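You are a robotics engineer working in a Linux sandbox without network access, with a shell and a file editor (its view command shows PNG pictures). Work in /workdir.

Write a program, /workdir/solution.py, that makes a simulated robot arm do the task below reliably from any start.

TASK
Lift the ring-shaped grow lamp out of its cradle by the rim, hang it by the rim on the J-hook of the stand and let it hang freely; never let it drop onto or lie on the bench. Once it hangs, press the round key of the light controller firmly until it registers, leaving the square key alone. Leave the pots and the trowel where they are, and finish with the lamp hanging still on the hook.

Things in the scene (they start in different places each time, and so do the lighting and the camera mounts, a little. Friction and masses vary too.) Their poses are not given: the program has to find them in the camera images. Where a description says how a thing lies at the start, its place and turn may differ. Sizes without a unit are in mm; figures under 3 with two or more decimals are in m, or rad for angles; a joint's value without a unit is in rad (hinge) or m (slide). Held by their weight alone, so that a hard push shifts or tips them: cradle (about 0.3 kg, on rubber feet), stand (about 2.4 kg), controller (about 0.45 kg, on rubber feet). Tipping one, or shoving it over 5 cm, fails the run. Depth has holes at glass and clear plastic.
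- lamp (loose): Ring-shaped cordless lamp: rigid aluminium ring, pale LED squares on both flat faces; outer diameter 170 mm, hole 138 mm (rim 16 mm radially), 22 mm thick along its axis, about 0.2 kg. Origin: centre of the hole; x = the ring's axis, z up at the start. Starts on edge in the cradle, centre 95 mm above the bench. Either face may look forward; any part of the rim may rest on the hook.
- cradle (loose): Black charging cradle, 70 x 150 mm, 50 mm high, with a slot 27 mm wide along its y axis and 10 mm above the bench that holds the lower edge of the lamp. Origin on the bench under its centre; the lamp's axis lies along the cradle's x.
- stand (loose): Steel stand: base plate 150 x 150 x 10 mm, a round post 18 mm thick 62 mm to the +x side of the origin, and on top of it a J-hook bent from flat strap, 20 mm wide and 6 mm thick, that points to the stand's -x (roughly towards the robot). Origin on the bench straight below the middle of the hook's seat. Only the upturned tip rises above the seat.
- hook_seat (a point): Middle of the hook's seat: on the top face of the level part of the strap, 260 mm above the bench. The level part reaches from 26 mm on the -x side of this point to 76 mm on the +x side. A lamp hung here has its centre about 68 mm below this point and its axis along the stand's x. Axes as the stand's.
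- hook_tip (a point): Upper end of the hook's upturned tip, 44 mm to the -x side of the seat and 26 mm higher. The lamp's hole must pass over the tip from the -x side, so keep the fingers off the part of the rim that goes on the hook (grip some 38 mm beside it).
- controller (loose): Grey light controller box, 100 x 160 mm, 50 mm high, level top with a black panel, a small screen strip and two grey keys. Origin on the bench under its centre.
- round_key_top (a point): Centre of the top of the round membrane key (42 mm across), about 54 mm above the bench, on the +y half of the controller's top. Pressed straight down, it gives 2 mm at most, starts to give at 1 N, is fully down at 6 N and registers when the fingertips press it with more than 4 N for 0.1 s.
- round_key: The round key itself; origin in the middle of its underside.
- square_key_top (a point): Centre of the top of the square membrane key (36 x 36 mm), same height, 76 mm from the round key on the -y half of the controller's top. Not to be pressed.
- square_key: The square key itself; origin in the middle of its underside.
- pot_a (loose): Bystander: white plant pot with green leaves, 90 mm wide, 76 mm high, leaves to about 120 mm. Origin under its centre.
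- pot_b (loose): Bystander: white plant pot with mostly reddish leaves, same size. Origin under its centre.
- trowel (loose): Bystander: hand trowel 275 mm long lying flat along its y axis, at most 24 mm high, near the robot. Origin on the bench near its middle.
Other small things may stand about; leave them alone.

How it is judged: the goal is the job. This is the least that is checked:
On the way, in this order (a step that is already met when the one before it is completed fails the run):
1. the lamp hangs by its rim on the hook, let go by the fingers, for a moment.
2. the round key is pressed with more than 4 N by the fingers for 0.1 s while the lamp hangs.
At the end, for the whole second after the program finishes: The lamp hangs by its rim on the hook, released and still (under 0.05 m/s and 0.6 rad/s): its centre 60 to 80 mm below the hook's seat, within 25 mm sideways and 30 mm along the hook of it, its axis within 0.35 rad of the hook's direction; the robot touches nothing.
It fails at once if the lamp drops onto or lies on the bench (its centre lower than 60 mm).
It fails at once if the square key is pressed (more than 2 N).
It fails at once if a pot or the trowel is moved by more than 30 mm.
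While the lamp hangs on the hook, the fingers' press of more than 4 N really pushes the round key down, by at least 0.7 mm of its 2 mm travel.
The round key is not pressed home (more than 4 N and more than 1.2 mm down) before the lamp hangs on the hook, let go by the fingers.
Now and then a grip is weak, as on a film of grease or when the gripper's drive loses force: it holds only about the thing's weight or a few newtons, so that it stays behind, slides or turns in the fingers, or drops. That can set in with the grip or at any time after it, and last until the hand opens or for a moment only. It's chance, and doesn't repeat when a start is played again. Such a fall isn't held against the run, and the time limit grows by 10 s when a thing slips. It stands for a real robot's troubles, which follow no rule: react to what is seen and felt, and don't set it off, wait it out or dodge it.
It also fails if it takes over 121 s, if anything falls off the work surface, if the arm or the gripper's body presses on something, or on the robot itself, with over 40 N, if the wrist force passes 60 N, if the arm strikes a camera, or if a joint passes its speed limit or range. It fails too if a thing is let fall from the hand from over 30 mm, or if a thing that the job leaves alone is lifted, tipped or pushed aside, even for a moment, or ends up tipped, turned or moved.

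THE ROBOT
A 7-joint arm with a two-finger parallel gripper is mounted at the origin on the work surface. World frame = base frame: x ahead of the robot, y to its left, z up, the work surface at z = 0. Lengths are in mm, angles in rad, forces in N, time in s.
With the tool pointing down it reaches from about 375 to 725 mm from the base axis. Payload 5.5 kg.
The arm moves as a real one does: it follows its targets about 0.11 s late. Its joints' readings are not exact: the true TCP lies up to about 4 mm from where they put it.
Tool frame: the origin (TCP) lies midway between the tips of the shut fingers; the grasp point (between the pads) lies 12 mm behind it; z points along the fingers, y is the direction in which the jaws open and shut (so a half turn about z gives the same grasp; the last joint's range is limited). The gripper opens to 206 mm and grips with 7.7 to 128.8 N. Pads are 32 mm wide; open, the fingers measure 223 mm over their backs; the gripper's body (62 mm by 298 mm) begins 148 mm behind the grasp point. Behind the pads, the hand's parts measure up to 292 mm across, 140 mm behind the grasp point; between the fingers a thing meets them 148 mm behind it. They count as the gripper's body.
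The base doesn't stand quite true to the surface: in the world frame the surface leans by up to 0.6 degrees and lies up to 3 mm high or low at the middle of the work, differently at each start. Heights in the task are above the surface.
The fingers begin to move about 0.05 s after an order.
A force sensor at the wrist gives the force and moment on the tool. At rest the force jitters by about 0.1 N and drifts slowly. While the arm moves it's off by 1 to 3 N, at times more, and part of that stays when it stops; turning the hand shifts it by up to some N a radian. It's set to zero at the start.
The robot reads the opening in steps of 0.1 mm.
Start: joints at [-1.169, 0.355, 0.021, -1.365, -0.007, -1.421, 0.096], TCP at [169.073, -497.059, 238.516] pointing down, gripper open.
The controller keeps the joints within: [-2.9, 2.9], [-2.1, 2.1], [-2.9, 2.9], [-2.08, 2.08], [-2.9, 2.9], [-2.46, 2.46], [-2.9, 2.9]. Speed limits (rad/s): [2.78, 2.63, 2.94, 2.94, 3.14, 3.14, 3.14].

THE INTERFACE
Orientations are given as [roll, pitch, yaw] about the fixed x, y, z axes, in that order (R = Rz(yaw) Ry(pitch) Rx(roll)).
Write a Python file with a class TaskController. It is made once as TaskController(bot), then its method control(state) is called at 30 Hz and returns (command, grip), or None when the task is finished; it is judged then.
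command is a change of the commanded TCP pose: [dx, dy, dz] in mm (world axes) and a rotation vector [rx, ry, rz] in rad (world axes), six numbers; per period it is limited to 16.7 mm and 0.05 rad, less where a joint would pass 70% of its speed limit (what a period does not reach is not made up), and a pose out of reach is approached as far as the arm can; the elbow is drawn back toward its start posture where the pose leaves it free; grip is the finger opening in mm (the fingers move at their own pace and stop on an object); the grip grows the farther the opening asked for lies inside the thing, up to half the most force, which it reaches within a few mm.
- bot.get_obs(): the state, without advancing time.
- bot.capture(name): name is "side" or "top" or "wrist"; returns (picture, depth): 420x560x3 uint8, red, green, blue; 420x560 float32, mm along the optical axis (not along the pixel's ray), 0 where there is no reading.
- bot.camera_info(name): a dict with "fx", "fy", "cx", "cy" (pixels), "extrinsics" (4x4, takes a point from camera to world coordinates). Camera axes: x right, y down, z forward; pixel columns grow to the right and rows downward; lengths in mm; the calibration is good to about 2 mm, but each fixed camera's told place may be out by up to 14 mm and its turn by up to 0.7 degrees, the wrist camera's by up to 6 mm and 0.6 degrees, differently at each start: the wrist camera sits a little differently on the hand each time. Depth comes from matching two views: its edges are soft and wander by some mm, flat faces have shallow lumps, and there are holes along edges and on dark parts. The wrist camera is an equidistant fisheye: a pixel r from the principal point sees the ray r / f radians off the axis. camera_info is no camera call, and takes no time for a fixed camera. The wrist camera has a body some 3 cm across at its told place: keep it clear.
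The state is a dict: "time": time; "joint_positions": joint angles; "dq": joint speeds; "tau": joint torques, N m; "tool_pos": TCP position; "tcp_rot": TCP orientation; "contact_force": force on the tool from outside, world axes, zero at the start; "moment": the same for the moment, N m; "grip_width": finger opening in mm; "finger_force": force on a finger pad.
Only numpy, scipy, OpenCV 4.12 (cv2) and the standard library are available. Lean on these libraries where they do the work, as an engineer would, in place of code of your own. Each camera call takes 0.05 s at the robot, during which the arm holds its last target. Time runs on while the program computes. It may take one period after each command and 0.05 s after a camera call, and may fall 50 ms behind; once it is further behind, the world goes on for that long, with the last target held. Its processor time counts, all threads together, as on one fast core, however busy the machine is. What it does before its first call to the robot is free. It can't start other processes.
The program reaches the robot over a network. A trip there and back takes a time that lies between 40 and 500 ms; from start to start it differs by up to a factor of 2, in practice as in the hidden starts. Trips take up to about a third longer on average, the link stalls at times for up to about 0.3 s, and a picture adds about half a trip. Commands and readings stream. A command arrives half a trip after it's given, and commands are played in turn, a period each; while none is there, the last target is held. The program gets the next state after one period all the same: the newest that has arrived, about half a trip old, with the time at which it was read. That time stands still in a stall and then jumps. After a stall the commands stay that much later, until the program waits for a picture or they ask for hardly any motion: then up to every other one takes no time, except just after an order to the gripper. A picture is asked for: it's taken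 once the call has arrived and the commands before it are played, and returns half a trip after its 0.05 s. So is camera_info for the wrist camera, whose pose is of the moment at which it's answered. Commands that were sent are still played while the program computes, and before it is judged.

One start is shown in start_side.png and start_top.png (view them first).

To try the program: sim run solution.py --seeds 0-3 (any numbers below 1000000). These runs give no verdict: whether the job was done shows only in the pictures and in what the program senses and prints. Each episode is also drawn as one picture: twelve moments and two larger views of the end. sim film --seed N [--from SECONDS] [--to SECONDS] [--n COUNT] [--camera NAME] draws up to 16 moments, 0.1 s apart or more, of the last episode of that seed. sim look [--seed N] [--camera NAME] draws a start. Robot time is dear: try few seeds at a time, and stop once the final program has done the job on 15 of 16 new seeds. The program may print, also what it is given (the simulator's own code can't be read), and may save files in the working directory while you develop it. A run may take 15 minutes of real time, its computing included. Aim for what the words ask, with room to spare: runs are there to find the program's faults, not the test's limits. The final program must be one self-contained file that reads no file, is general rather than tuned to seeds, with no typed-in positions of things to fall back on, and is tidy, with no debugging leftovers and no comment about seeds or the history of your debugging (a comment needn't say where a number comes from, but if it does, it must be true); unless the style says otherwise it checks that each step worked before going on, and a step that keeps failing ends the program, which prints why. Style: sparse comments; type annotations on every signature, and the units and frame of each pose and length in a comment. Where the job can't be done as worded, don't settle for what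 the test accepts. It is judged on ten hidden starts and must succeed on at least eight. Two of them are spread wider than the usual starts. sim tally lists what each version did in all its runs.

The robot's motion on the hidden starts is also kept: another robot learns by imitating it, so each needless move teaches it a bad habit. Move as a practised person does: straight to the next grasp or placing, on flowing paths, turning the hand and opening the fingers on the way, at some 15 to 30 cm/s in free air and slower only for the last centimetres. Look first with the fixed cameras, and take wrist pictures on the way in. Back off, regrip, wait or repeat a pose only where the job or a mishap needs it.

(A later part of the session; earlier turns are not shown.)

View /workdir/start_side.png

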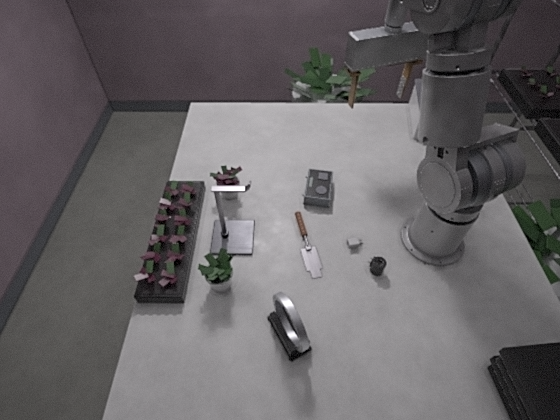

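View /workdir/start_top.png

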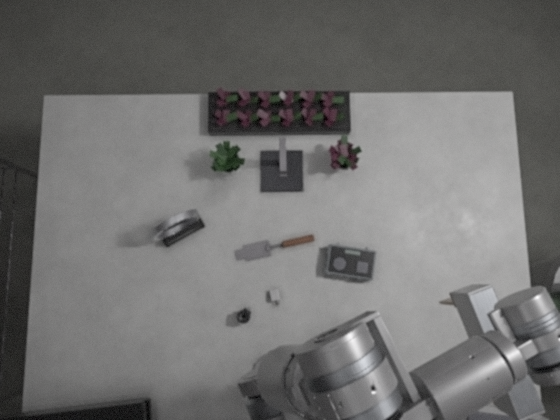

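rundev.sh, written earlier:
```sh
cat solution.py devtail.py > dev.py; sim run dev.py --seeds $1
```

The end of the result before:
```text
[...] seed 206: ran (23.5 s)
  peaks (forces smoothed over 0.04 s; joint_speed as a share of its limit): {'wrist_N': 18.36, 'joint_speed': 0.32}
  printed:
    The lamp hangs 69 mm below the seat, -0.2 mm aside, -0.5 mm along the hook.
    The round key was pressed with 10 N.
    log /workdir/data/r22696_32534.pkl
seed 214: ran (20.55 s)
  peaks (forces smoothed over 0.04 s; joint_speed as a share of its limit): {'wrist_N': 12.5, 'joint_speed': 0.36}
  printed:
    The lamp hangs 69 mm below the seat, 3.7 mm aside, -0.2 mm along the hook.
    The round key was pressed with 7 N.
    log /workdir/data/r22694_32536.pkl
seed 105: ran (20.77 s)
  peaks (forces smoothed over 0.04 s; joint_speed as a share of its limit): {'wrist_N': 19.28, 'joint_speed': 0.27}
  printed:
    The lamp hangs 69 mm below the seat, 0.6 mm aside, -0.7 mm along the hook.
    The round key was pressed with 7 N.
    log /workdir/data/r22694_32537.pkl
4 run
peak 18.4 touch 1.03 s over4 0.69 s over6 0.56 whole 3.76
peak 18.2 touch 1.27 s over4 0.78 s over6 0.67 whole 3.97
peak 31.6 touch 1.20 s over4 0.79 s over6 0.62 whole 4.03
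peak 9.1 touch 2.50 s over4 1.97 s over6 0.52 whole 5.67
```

```bash
cd /workdir; python3 - <<'E'
import pickle,glob,numpy as np
np.set_printoptions(precision=2,suppress=True,linewidth=170)
for f in ['data/r22696_32533.pkl','data/r22694_32536.pkl']:
    rows=[r for r in pickle.load(open(f,'rb'))['rows'] if r[3].startswith('press')]
    for r in rows[30::3]:
        s=r[0]; print('%.2f'%s['time'],'%.2f'%s['tool_pos'][2],'%.2f'%r[1][2],'%.1f'%s['contact_force'][2],(s['joint_positions'][[1,3,5]]*1000).round(1),r[3])
    print()
E
```

```text
18.47 85.80 57.53 0.1 [  438.  -1717.1  -997.7] press/move
18.58 70.26 56.85 -0.5 [  457.1 -1737.1  -961.7] press/move
18.68 63.34 56.73 -0.6 [  465.4 -1745.6  -942.4] press/move
18.78 60.43 56.67 -0.8 [  468.5 -1749.5  -931.5] press
18.86 59.31 56.61 0.1 [  469.2 -1751.5  -926.6] press
18.98 57.94 56.12 0.3 [  469.7 -1754.4  -922.5] press
19.07 57.35 55.42 0.5 [  469.7 -1755.7  -921.5] press
19.18 56.84 54.72 0.1 [  469.7 -1756.7  -921. ] press
19.27 56.40 54.10 0.1 [  469.7 -1757.5  -920.6] press
19.38 56.01 53.71 0.2 [  469.7 -1758.6  -919.7] press
19.48 55.50 53.20 -0.1 [  469.7 -1760.1  -917.9] press
19.58 54.91 52.61 0.1 [  469.7 -1761.7  -916. ] press
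19.67 54.47 52.17 0.0 [  469.7 -1763.   -914.5] press
19.78 53.96 51.85 1.1 [  469.7 -1764.3  -912.8] press
19.88 53.61 51.78 2.0 [  469.7 -1765.2  -911.9] press
19.98 53.16 51.81 3.3 [  469.7 -1766.3  -910.5] press
20.08 52.70 51.75 4.4 [  469.7 -1767.6  -909. ] press
20.18 52.33 51.72 5.4 [  469.7 -1768.6  -907.8] press
20.28 52.03 51.67 6.1 [  469.7 -1769.3  -907.2] press
20.38 51.90 51.98 11.3 [  469.7 -1769.5  -907.1] press/move
20.48 51.77 55.32 16.5 [  469.7 -1769.7  -907.1] press/move
20.57 51.67 64.27 20.7 [  469.7 -1769.9  -907.1] press/move
20.69 51.52 76.34 26.7 [  469.7 -1770.1  -907.2] press/move
20.78 51.43 85.40 30.5 [  469.7 -1770.2  -907.2] press/move
20.88 51.47 90.20 28.5 [  469.4 -1770.3  -907.3] press/move
20.98 54.61 91.61 -1.9 [  463.7 -1768.9  -916.7] press/move

14.57 94.90 60.97 0.5 [  647.4 -1284.8 -1221.9] press/move
14.78 70.74 60.14 -1.0 [  666.  -1322.9 -1162.1] press/move
14.88 67.59 59.95 -0.4 [  670.6 -1323.6 -1156.9] press/move
14.97 67.47 59.89 0.2 [  670.8 -1323.6 -1152.9] press
15.07 65.75 59.83 0.1 [  672.7 -1325.4 -1145.9] press
15.18 62.33 59.77 0.3 [  676.3 -1329.3 -1141.5] press
15.28 60.49 59.07 -0.3 [  678.5 -1330.8 -1139.7] press
15.38 60.06 58.37 -0.2 [  679.2 -1330.8 -1139.1] press
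15.47 59.98 57.68 0.1 [  679.4 -1330.8 -1139. ] press
15.57 59.82 57.52 0.3 [  679.8 -1330.8 -1139. ] press
15.67 59.49 57.19 0.1 [  680.4 -1330.8 -1138.8] press
15.78 58.85 56.55 0.1 [  681.5 -1330.8 -1137.5] press
15.88 58.10 56.00 0.2 [  682.8 -1330.8 -1136.1] press
15.97 57.56 55.30 -0.0 [  683.9 -1330.3 -1134.8] press
16.07 57.55 55.19 0.2 [  684.6 -1329.3 -1134.4] press
16.18 57.55 55.13 0.3 [  685.1 -1328.4 -1133.6] press
16.27 57.12 54.82 0.1 [  685.9 -1328.3 -1132.5] press
16.38 56.54 54.70 1.4 [  686.9 -1328.3 -1131.4] press
16.48 55.97 54.63 2.7 [  687.9 -1328.3 -1130.3] press
16.57 55.66 54.62 3.6 [  688.5 -1328.3 -1129.7] press
16.68 55.56 54.54 3.7 [  688.7 -1328.2 -1129.2] press
16.77 55.45 54.53 4.1 [  689.1 -1327.9 -1129. ] press
16.87 55.16 54.47 4.8 [  689.8 -1327.7 -1128.6] press
16.98 55.12 54.48 5.0 [  690.2 -1327.2 -1128.6] press
17.07 55.09 54.42 5.0 [  690.5 -1326.8 -1128.6] press
17.16 55.06 54.43 5.2 [  690.7 -1326.5 -1128.6] press
17.27 55.02 54.33 5.2 [  691.  -1326.1 -1128.6] press
17.37 54.97 54.27 5.2 [  691.3 -1325.8 -1128.6] press
17.48 54.95 54.27 5.4 [  691.6 -1325.4 -1128.6] press
17.57 54.93 54.19 5.3 [  691.8 -1325.1 -1128.6] press
17.66 54.90 54.17 5.5 [  692.  -1324.9 -1128.6] press
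17.77 54.87 54.10 5.5 [  692.3 -1324.6 -1128.6] press
17.87 54.84 54.06 5.5 [  692.6 -1324.3 -1128.6] press
17.98 54.81 54.05 5.7 [  692.8 -1324.  -1128.6] press
18.07 54.73 53.94 5.7 [  693.  -1323.9 -1128.4] press
18.17 54.66 53.82 6.7 [  693.2 -1323.8 -1128.2] press
18.26 54.66 54.76 6.8 [  693.4 -1323.5 -1128.2] press/move
18.37 54.65 59.82 7.4 [  693.6 -1323.3 -1128.2] press/move
18.46 54.63 70.44 7.5 [  693.8 -1323.1 -1128.2] press/move
18.57 54.62 82.09 8.6 [  693.9 -1322.9 -1128.2] press/move
18.67 54.62 89.62 8.2 [  694.1 -1322.6 -1128.2] press/move
18.77 55.00 93.15 4.2 [  694.1 -1321.5 -1128.4] press/move
18.87 57.51 93.82 -2.3 [  693.3 -1315.4 -1138.2] press/move
```

```bash
cd /workdir; sed -n '/    def press(self/,$p' solution.py; sim run solution.py --seeds 300-307 | grep -v drawn
```

```bash
cd /workdir; sim run solution.py --seeds 308-315 | grep -v drawn; sim tally | tail -3
python3 - <<'E'
import cv2,numpy as np,glob
ims=[cv2.imread(glob.glob(f'/workdir/pics/film_*_{s}.png')[0]) for s in range(300,316)]
for n,part in enumerate((ims[:8],ims[8:])):
    t=[np.hstack([cv2.resize(i[:225,:300],(360,270)),cv2.resize(i[450:675,900:1200],(360,270)),cv2.resize(i[675:,:600],(360,270))[:,60:300]]) for i in part]
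    cv2.imwrite(f'/workdir/pics/ends{n}.png',np.vstack([np.hstack(t[k:k+2]) for k in range(0,8,2)]))
E
```

```text
    def press(self, key: Array) -> Steps:
        """Press the key (top centre: mm, world) home and let it up again."""
        unloaded = self.state["contact_force"][2]
        yield from self.move(curve([self.pos, key + 60 * UP, key + 30 * UP, key + 2.5 * UP]), self.yaw, land=8.0)
        firm_since, registered = np.inf, False
        beyond = 0.1  # mm past the key's stop
        while not registered and self.pos[2] > key[2] - 10:
            force, on_finger = self.state["contact_force"][2] - unloaded, self.state["finger_force"]
            height, now = self.state["tool_pos"][2], self.state["time"]
            # Readings come late and the stop is stiff: aim little further than the travel the key has left.
            if on_finger > 0.3 or force > KEY_HOME_FORCE:
                beyond += 0.4 * PERIOD
                target = height - np.clip((KEY_HOME_FORCE - force) / KEY_STIFFNESS, 0, KEY_TRAVEL) - beyond
            else:
                target = min(height - KEY_TRAVEL - 0.3, self.pos[2] - 0.6 * PERIOD)
            firm = force > (5.0 if on_finger > 2.0 else 10.0)
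            firm_since = min(firm_since, now) if firm else np.inf
            registered = now - firm_since > 0.12 and force > KEY_HOME_FORCE + 1
            yield self.step(self.pos + np.clip(target - self.pos[2], -7 * PERIOD, 7 * PERIOD) * UP, self.yaw)
        yield from self.move(curve([self.pos, self.pos + 40 * UP]), self.yaw)
        if not registered:
            raise Failure("the fingers do not feel the round key")
        print(f"The round key was pressed with {force:.0f} N.")
seed 300: ran (19.87 s)
  peaks (forces smoothed over 0.04 s; joint_speed as a share of its limit): {'wrist_N': 16.06, 'joint_speed': 0.47}
  printed:
    The lamp hangs 70 mm below the seat, 0.8 mm aside, 1.0 mm along the hook.
    The round key was pressed with 7 N.
seed 301: ran (21.32 s)
  peaks (forces smoothed over 0.04 s; joint_speed as a share of its limit): {'wrist_N': 9.85, 'joint_speed': 0.36}
  printed:
    The lamp hangs 69 mm below the seat, 0.1 mm aside, -0.8 mm along the hook.
    The round key was pressed with 7 N.
seed 302: ran (21.12 s)
  peaks (forces smoothed over 0.04 s; joint_speed as a share of its limit): {'wrist_N': 14.06, 'joint_speed': 0.34}
  printed:
    The lamp hangs 69 mm below the seat, -0.5 mm aside, 0.6 mm along the hook.
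    The round key was pressed with 7 N.
seed 303: ran (19.88 s)
  peaks (forces smoothed over 0.04 s; joint_speed as a share of its limit): {'wrist_N': 16.29, 'joint_speed': 0.27}
  printed:
    The lamp hangs 69 mm below the seat, 0.3 mm aside, 1.1 mm along the hook.
    The round key was pressed with 10 N.
seed 304: ran (21.87 s)
  peaks (forces smoothed over 0.04 s; joint_speed as a share of its limit): {'wrist_N': 11.68, 'joint_speed': 0.32}
  printed:
    The lamp hangs 69 mm below the seat, 2.5 mm aside, -0.2 mm along the hook.
    The round key was pressed with 7 N.
seed 305: ran (23.27 s)
  peaks (forces smoothed over 0.04 s; joint_speed as a share of its limit): {'wrist_N': 10.05, 'joint_speed': 0.2}
  printed:
    The lamp hangs 69 mm below the seat, 1.9 mm aside, 0.6 mm along the hook.
    The round key was pressed with 7 N.
seed 306: ran (21.76 s)
  peaks (forces smoothed over 0.04 s; joint_speed as a share of its limit): {'wrist_N': 15.81, 'joint_speed': 0.24}
  printed:
    The lamp hangs 69 mm below the seat, 1.1 mm aside, -0.5 mm along the hook.
    The round key was pressed with 7 N.
seed 307: ran (20.47 s)
  peaks (forces smoothed over 0.04 s; joint_speed as a share of its limit): {'wrist_N': 15.18, 'joint_speed': 0.23}
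  printed:
    The lamp hangs 69 mm below the seat, 1.5 mm aside, -0.6 mm along the hook.
    The round key was pressed with 7 N.
8 run
```

```text
seed 308: ran (22.27 s)
  peaks (forces smoothed over 0.04 s; joint_speed as a share of its limit): {'wrist_N': 16.38, 'joint_speed': 0.39}
  printed:
    The lamp hangs 69 mm below the seat, -0.3 mm aside, 0.5 mm along the hook.
    The round key was pressed with 9 N.
seed 309: ran (22.18 s)
  peaks (forces smoothed over 0.04 s; joint_speed as a share of its limit): {'wrist_N': 8.76, 'joint_speed': 0.22}
  printed:
    The lamp hangs 69 mm below the seat, 4.5 mm aside, 1.8 mm along the hook.
    The round key was pressed with 7 N.
seed 310: ran (21.26 s)
  peaks (forces smoothed over 0.04 s; joint_speed as a share of its limit): {'wrist_N': 9.25, 'joint_speed': 0.32}
  printed:
    The lamp hangs 69 mm below the seat, 2.6 mm aside, 0.4 mm along the hook.
    The round key was pressed with 7 N.
seed 311: ran (24.69 s)
  peaks (forces smoothed over 0.04 s; joint_speed as a share of its limit): {'wrist_N': 7.46, 'joint_speed': 0.23}
  printed:
    The lamp hangs 69 mm below the seat, 1.5 mm aside, 0.3 mm along the hook.
    The round key was pressed with 7 N.
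seed 312: ran (20.85 s)
  peaks (forces smoothed over 0.04 s; joint_speed as a share of its limit): {'wrist_N': 10.83, 'joint_speed': 0.3}
  printed:
    The lamp hangs 69 mm below the seat, -1.1 mm aside, 0.8 mm along the hook.
    The round key was pressed with 8 N.
seed 313: ran (24.92 s)
  peaks (forces smoothed over 0.04 s; joint_speed as a share of its limit): {'wrist_N': 9.29, 'joint_speed': 0.27}
  printed:
    The lamp hangs 69 mm below the seat, 2.7 mm aside, -1.5 mm along the hook.
    The round key was pressed with 8 N.
seed 314: ran (20.92 s)
  peaks (forces smoothed over 0.04 s; joint_speed as a share of its limit): {'wrist_N': 13.4, 'joint_speed': 0.34}
  printed:
    The lamp hangs 69 mm below the seat, 0.4 mm aside, 1.8 mm along the hook.
    The round key was pressed with 8 N.
seed 315: ran (24.33 s)
  peaks (forces smoothed over 0.04 s; joint_speed as a share of its limit): {'wrist_N': 7.71, 'joint_speed': 0.3}
  printed:
    The lamp hangs 69 mm below the seat, 4.7 mm aside, -0.0 mm along the hook.
    The round key was pressed with 7 N.
8 run
version 13, dev.py: 1 runs, on seeds 210; peak wrist force 43 N, highest fall 0 mm, largest shift of a thing to be left alone 3 mm
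version 14, dev.py: 4 runs, on seeds 105,206,210,214; peak wrist force 33 N, highest fall 0 mm, largest shift of a thing to be left alone 3 mm
version 15, solution.py as it stands: 16 runs, on seeds 300-315; peak wrist force 16 N, highest fall 1 mm, largest shift of a thing to be left alone 3 mm
```

View /workdir/pics/ends0.png

View /workdir/pics/ends1.png

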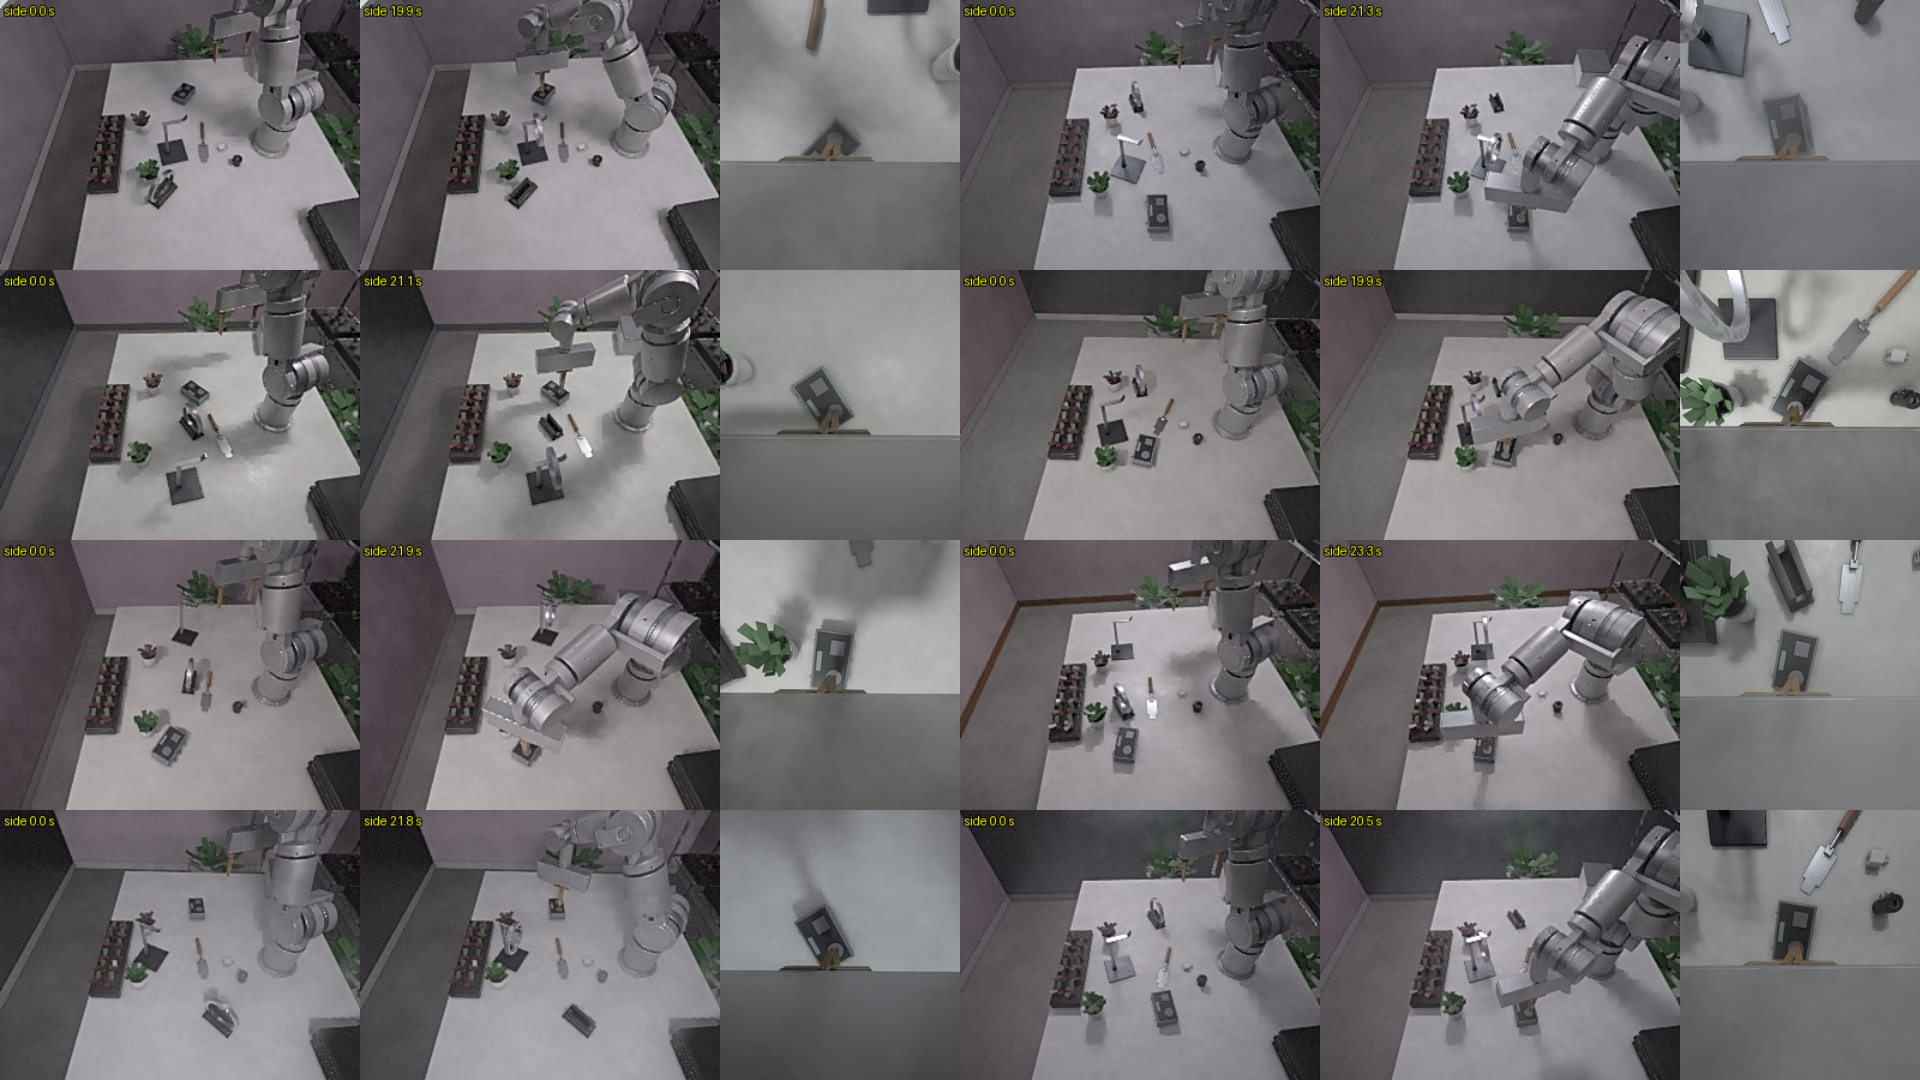

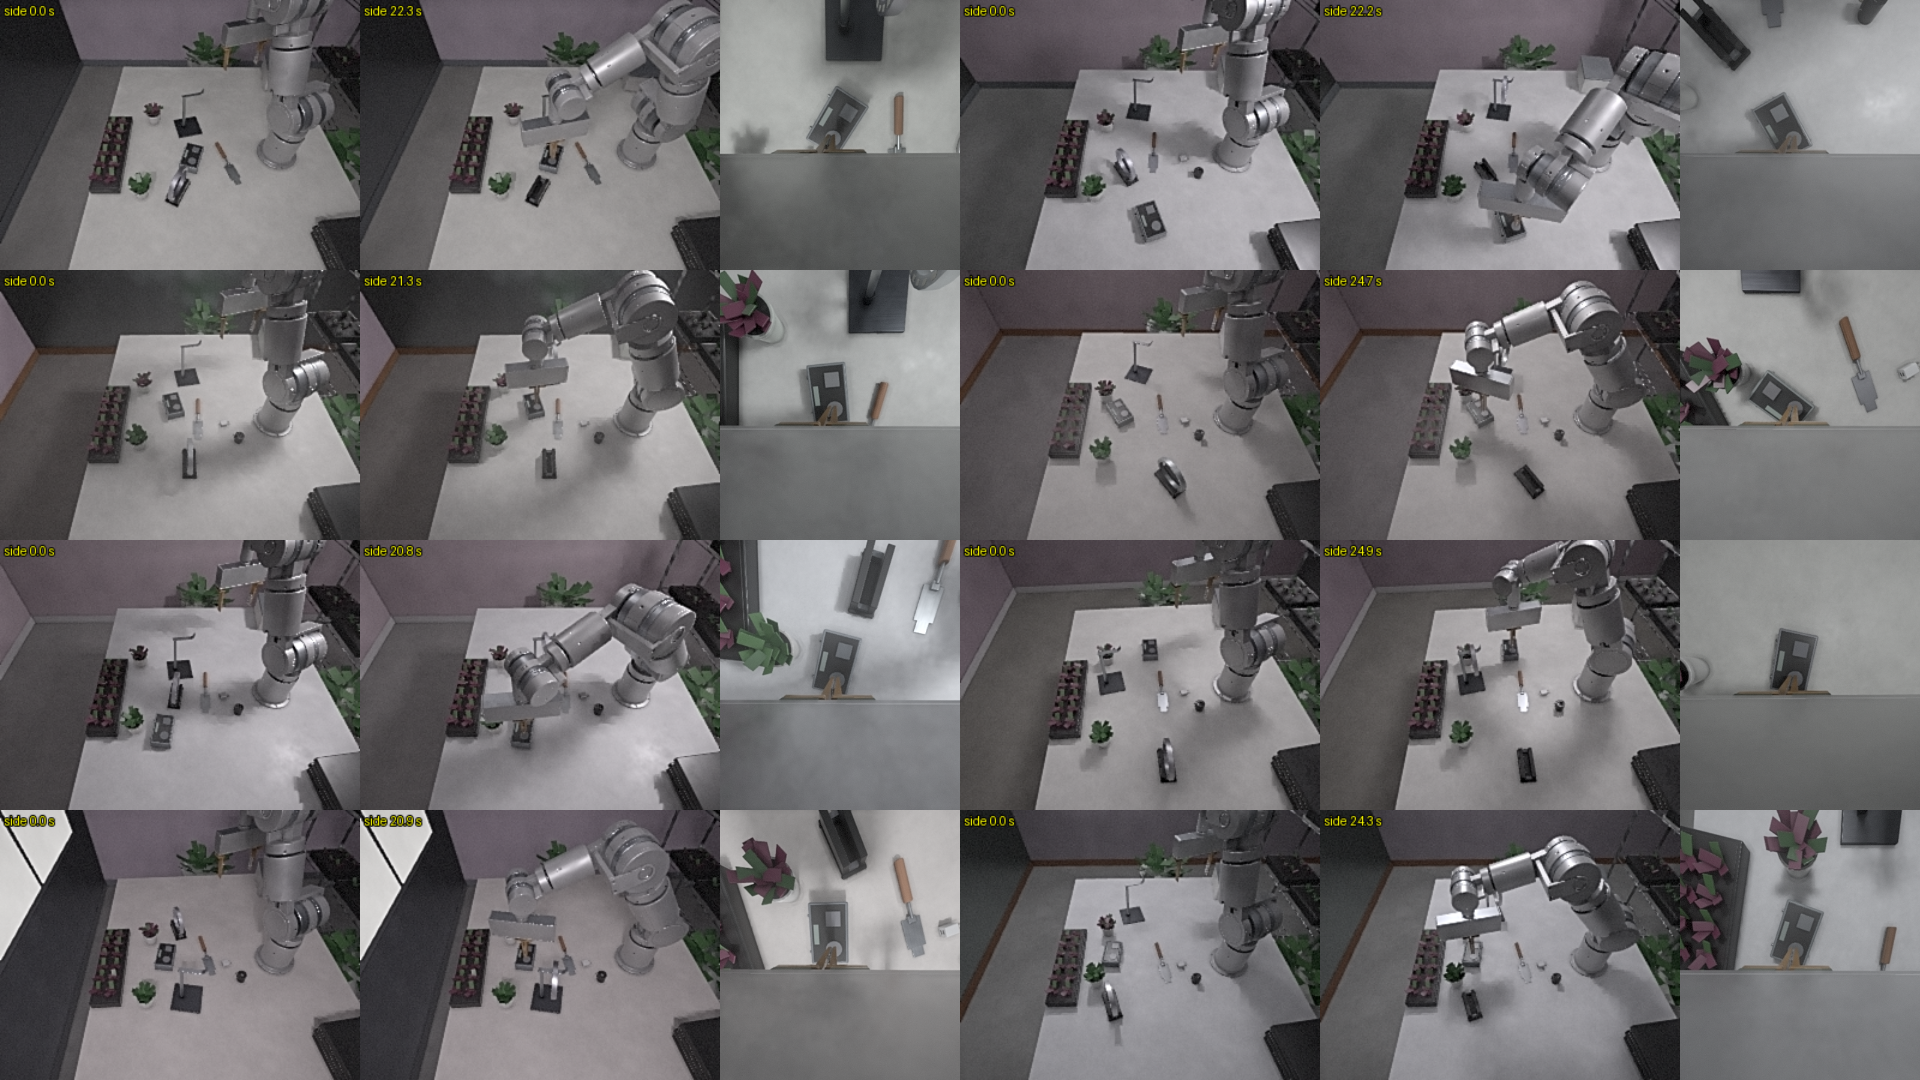

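```bash
cd /workdir; python3 - <<'E'
import cv2,numpy as np,glob
t=[cv2.imread(glob.glob(f'/workdir/pics/film_*_{s}.png')[0])[675:,600:] for s in (303,308,310,311,312,315)]
cv2.imwrite('/workdir/pics/ends.png',np.vstack([np.hstack(t[:3]),np.hstack(t[3:])]))
E
mkdir -p dev && mv an*.py ed*.py f_*.py rock*.py v.py v2.py t.py j.py pl.py lib.py plan_test.py probe.py dev.py devtail.py rundev.sh data old dev/; rm -rf __pycache__; ls; grep -n "open(\|^import\|^from" solution.py
```

View /workdir/pics/ends.png

```text
dev
pics
solution.py
start_side.png
start_top.png
5:from __future__ import annotations
7:from dataclasses import dataclass
8:from itertools import product
9:from typing import Any, Callable, Generator, Iterable
11:import cv2
12:import numpy as np
13:from scipy.interpolate import BSpline
14:from scipy.ndimage import uniform_filter1d
15:from scipy.optimize import least_squares
16:from scipy.spatial.transform import Rotation
```

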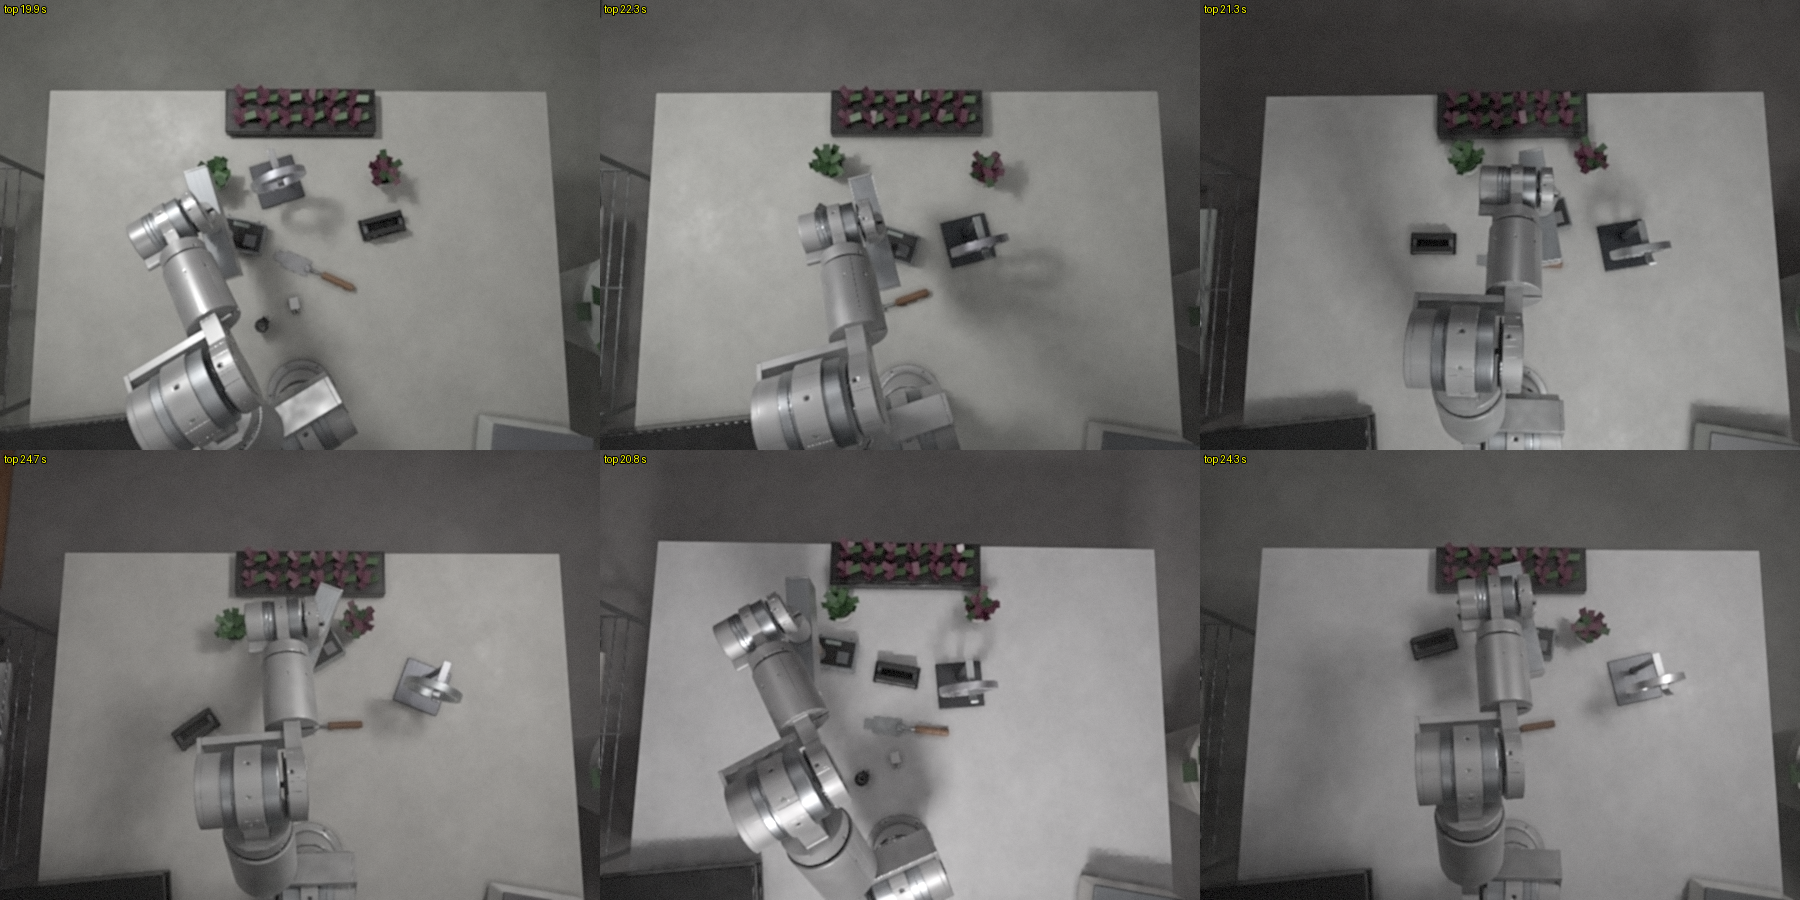

